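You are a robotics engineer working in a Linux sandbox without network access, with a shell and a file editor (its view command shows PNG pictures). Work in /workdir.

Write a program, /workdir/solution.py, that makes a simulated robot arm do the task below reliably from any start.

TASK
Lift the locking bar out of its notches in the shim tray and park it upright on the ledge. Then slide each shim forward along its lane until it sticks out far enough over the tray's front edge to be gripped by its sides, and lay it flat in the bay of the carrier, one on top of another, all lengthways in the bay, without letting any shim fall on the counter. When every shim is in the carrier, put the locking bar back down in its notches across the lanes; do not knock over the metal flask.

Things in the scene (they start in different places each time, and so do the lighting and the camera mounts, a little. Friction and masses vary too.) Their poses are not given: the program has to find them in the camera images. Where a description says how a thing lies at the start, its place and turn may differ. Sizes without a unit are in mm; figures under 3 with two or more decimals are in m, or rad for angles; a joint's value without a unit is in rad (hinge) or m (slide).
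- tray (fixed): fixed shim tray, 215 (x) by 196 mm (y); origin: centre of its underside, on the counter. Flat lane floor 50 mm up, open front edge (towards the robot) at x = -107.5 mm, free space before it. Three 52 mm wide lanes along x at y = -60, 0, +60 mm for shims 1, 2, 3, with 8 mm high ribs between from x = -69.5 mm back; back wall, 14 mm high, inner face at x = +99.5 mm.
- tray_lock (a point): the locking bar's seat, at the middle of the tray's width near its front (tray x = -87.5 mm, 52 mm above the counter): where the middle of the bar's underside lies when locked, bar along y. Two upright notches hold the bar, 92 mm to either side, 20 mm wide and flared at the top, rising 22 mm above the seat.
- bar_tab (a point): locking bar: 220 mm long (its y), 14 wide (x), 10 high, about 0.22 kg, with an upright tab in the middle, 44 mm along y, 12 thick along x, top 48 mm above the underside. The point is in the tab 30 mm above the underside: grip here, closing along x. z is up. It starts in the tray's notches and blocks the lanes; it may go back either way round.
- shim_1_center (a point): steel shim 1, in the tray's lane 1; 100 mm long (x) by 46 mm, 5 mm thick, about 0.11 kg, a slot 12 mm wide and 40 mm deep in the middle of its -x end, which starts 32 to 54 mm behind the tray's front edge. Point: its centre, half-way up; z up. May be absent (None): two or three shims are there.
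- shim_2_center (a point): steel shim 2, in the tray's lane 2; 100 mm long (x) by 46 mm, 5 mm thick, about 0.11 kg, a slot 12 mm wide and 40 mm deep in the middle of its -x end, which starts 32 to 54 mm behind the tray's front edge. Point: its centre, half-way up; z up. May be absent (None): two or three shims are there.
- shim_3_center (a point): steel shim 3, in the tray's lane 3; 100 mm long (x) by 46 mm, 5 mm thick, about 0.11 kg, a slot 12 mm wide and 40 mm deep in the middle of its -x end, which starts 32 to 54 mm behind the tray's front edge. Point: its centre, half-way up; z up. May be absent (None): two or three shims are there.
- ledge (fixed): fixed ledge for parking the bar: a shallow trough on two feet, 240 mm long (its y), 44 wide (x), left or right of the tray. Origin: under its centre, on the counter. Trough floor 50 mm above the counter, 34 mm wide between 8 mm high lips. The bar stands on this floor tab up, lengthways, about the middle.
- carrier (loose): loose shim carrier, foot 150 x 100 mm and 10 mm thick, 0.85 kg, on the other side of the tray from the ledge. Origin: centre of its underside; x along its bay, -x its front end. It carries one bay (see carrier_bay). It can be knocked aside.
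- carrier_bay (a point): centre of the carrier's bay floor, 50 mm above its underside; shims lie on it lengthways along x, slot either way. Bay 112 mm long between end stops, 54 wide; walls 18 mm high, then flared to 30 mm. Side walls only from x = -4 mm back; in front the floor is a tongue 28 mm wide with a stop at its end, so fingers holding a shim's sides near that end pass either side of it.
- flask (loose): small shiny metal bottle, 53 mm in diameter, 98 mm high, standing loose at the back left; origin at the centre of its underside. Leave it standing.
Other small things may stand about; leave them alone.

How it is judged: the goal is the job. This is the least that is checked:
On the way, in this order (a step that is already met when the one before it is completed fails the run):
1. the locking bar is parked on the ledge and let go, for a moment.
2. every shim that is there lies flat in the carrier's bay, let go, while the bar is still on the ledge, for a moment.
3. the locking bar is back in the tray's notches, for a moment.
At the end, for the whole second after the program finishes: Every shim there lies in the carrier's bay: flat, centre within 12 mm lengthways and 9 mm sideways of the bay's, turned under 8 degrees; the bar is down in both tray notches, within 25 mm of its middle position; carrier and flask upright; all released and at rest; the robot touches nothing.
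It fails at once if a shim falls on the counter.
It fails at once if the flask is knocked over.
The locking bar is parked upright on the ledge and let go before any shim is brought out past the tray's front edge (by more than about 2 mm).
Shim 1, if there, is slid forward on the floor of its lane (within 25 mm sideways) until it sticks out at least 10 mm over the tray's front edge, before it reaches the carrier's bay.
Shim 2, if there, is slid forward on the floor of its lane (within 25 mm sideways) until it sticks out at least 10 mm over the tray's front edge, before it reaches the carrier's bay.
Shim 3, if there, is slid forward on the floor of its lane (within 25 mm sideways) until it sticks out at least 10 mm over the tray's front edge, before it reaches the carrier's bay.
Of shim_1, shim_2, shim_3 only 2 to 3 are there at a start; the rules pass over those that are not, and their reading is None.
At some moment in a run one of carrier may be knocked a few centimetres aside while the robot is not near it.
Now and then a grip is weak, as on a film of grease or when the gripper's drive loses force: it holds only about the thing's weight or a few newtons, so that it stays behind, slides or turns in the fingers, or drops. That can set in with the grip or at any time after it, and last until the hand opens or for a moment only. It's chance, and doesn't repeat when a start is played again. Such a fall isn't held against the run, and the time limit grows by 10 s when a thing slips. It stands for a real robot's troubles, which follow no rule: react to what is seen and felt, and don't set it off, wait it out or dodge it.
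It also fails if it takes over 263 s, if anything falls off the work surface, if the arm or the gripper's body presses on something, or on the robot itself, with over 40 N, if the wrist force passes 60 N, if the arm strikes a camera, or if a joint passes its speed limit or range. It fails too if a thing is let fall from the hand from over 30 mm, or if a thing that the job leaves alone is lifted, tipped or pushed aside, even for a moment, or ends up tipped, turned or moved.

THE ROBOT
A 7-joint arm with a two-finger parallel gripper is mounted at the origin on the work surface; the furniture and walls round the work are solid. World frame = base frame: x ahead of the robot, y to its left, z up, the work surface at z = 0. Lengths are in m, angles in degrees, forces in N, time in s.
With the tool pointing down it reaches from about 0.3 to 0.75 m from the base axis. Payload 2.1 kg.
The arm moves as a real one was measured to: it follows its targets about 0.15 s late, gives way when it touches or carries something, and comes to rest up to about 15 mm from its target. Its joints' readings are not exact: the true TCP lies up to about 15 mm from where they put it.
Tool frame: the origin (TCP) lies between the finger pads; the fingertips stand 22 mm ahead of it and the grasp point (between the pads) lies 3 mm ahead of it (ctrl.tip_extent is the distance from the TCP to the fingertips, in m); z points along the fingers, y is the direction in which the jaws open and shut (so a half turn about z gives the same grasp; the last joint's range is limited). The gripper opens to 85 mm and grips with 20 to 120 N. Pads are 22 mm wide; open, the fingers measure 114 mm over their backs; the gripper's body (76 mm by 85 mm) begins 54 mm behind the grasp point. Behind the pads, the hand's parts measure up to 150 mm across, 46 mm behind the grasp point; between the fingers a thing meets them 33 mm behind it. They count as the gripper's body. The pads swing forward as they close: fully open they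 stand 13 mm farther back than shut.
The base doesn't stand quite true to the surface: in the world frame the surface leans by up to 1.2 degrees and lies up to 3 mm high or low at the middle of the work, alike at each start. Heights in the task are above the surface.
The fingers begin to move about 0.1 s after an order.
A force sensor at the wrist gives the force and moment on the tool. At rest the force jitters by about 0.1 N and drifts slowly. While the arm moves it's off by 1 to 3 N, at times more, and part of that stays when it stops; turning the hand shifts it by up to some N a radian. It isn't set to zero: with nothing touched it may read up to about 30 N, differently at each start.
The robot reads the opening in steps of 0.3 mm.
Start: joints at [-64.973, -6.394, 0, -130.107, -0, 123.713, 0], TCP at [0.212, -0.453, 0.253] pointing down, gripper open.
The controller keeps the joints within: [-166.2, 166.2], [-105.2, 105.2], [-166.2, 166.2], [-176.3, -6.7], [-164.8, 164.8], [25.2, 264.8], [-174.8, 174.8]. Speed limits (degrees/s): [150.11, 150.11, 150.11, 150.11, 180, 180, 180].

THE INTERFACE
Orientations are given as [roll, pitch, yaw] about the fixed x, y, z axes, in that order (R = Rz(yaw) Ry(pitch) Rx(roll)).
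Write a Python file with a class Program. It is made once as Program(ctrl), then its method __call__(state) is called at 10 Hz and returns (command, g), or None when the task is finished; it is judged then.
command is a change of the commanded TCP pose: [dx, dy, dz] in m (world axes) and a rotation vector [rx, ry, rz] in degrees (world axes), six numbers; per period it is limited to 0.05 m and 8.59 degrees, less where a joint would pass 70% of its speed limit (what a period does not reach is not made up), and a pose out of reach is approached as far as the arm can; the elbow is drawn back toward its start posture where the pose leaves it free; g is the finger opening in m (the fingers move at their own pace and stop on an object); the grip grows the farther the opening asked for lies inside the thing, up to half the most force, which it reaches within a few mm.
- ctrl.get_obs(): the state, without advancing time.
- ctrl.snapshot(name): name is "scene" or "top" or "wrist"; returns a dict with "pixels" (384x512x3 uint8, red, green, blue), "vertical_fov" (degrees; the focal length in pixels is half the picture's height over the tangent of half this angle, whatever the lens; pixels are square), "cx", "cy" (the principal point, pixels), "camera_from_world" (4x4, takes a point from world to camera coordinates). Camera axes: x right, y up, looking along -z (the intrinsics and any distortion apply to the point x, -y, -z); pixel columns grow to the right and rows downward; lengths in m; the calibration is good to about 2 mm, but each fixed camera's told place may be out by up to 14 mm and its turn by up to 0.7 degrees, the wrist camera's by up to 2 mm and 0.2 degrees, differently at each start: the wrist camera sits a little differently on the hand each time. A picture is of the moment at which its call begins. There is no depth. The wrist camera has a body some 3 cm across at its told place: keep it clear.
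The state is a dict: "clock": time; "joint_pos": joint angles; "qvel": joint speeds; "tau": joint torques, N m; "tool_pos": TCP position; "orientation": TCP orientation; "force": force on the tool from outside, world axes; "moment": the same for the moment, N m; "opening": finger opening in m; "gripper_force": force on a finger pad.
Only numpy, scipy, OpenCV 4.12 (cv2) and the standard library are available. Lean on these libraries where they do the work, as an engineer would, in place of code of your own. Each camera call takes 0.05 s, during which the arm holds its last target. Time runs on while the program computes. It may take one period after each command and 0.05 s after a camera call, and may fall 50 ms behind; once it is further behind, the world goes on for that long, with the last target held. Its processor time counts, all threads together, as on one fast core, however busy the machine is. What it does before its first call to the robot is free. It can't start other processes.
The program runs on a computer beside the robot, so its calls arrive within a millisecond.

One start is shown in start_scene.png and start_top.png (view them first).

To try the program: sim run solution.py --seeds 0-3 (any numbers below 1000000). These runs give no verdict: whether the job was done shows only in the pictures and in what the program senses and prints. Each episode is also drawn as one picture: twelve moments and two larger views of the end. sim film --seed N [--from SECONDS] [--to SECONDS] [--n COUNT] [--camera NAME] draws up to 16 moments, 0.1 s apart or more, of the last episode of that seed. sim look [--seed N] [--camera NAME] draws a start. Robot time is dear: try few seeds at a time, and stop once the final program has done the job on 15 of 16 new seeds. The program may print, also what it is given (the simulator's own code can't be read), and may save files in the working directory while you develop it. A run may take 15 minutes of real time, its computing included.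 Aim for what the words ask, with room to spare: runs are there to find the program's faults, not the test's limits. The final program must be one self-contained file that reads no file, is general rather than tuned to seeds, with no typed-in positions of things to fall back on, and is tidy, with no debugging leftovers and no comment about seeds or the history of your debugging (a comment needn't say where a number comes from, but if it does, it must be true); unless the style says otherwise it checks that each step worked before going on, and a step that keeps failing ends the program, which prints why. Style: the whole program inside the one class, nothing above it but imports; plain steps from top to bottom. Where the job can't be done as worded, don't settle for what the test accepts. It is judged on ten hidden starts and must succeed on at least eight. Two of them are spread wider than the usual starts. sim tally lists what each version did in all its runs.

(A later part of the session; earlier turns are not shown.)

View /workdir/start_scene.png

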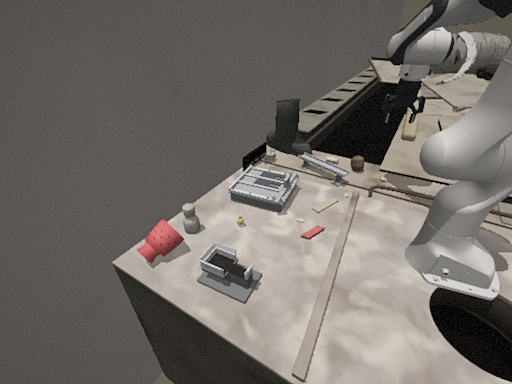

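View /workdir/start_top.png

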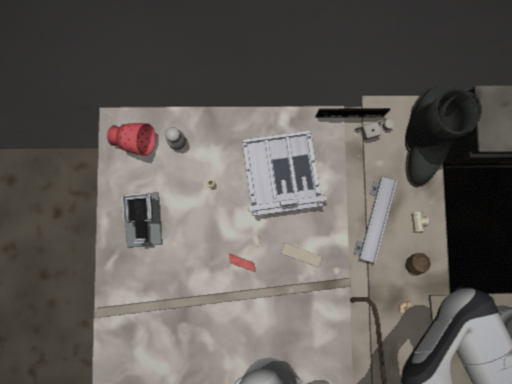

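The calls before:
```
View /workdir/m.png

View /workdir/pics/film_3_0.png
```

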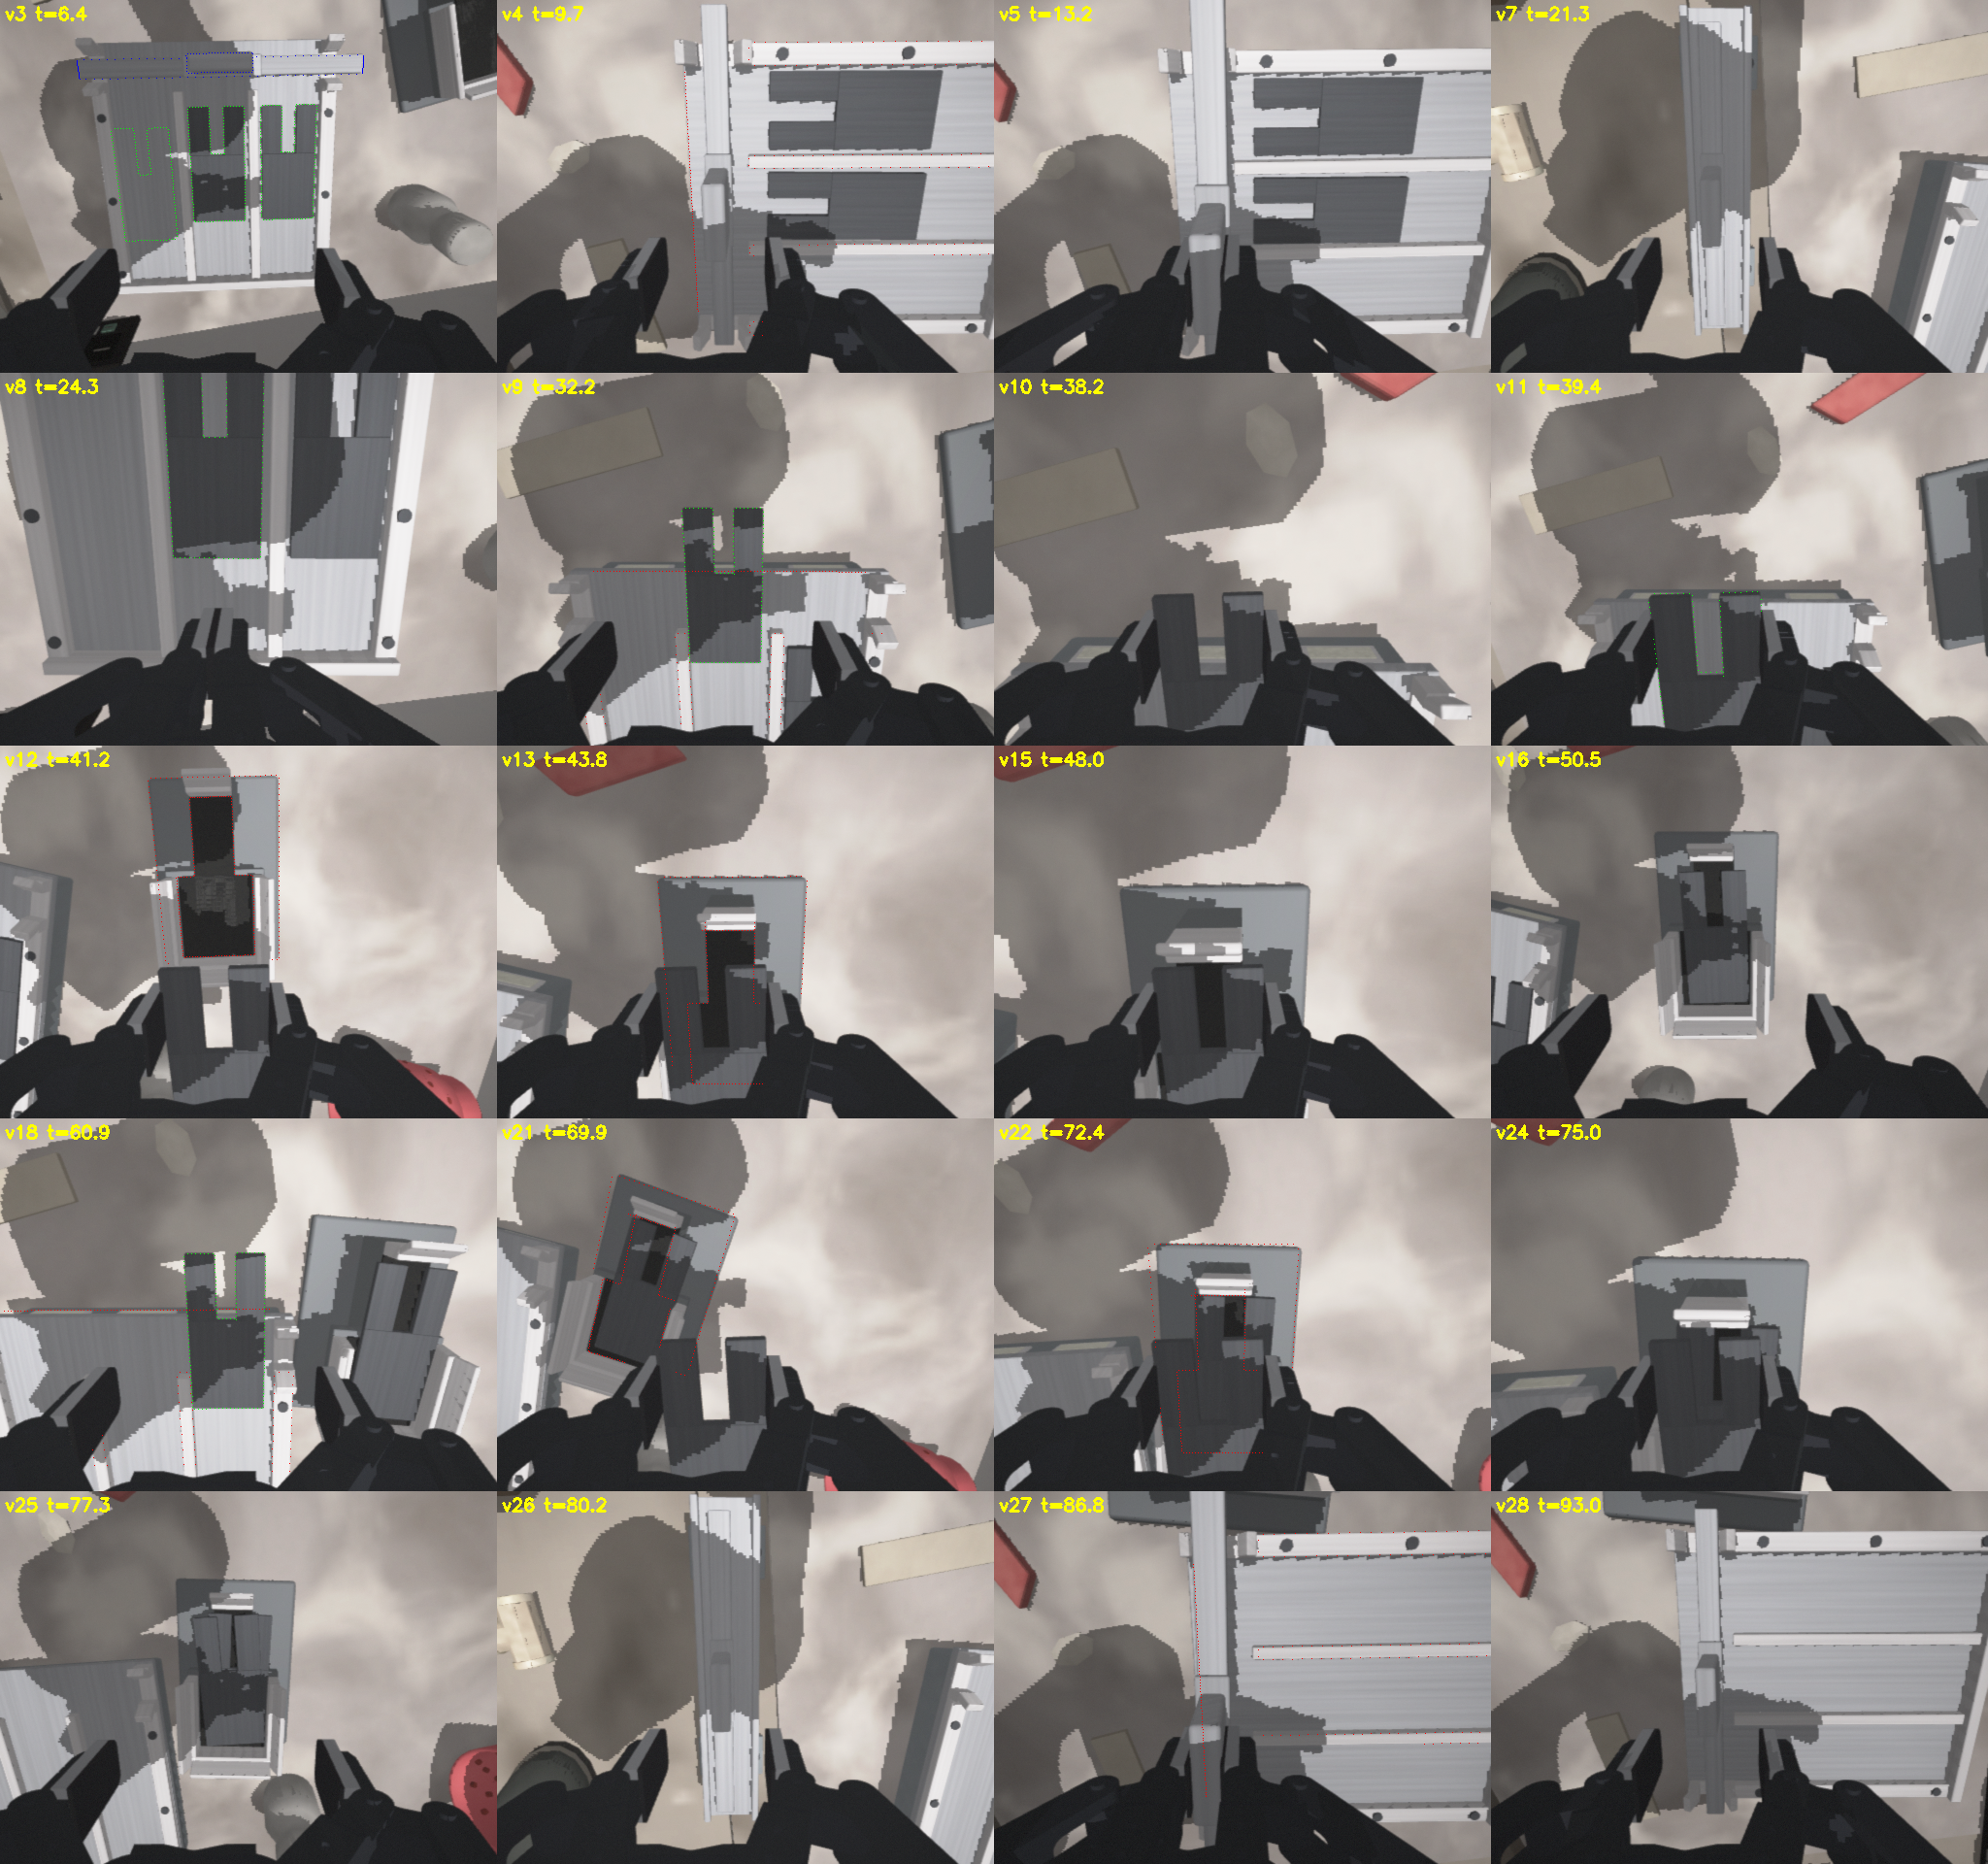

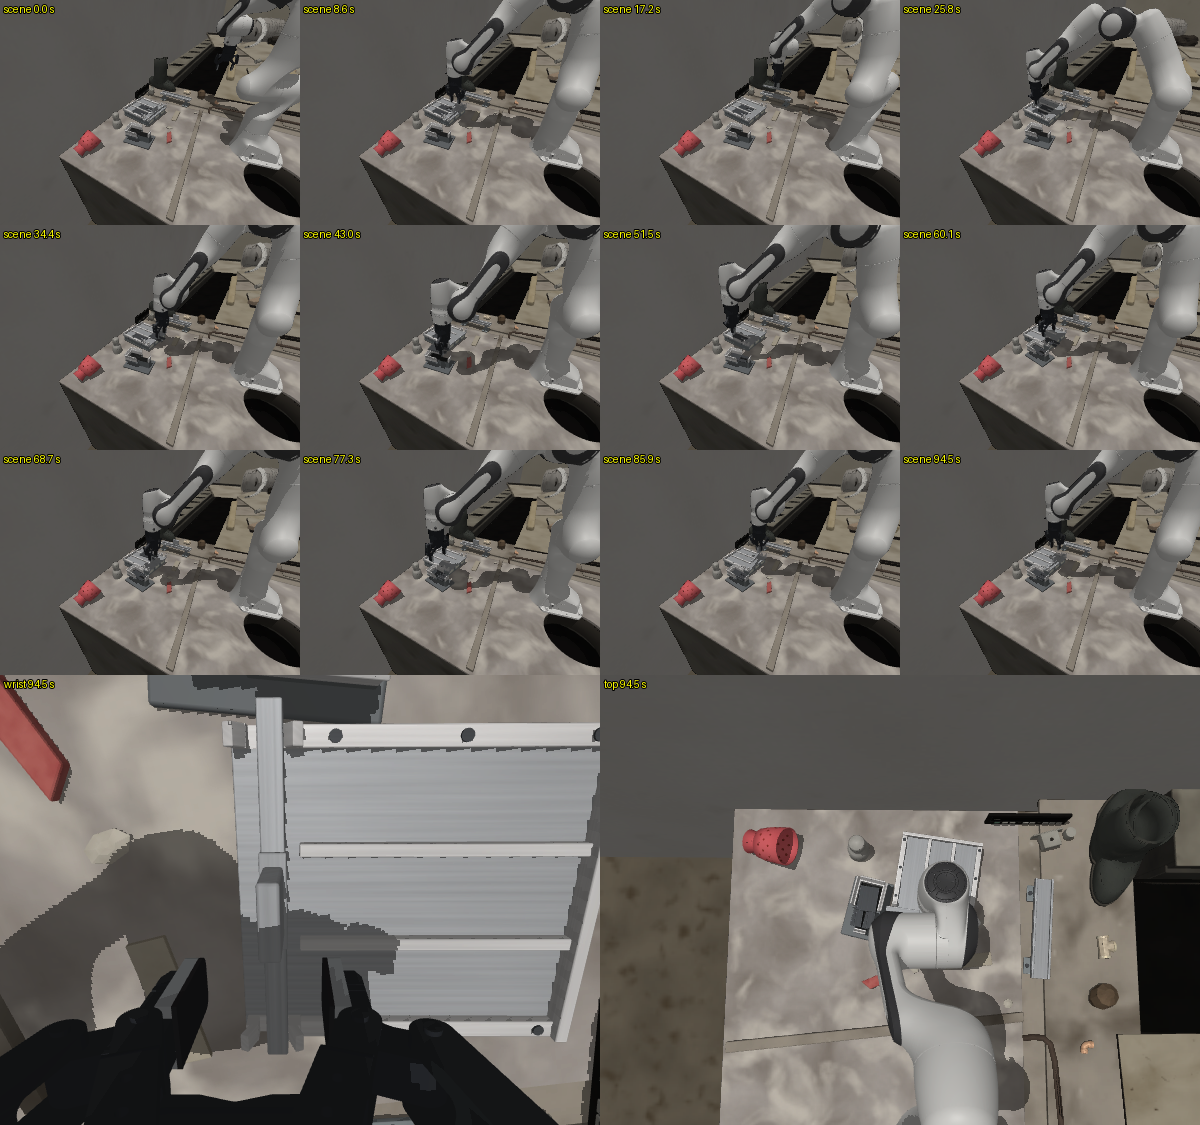

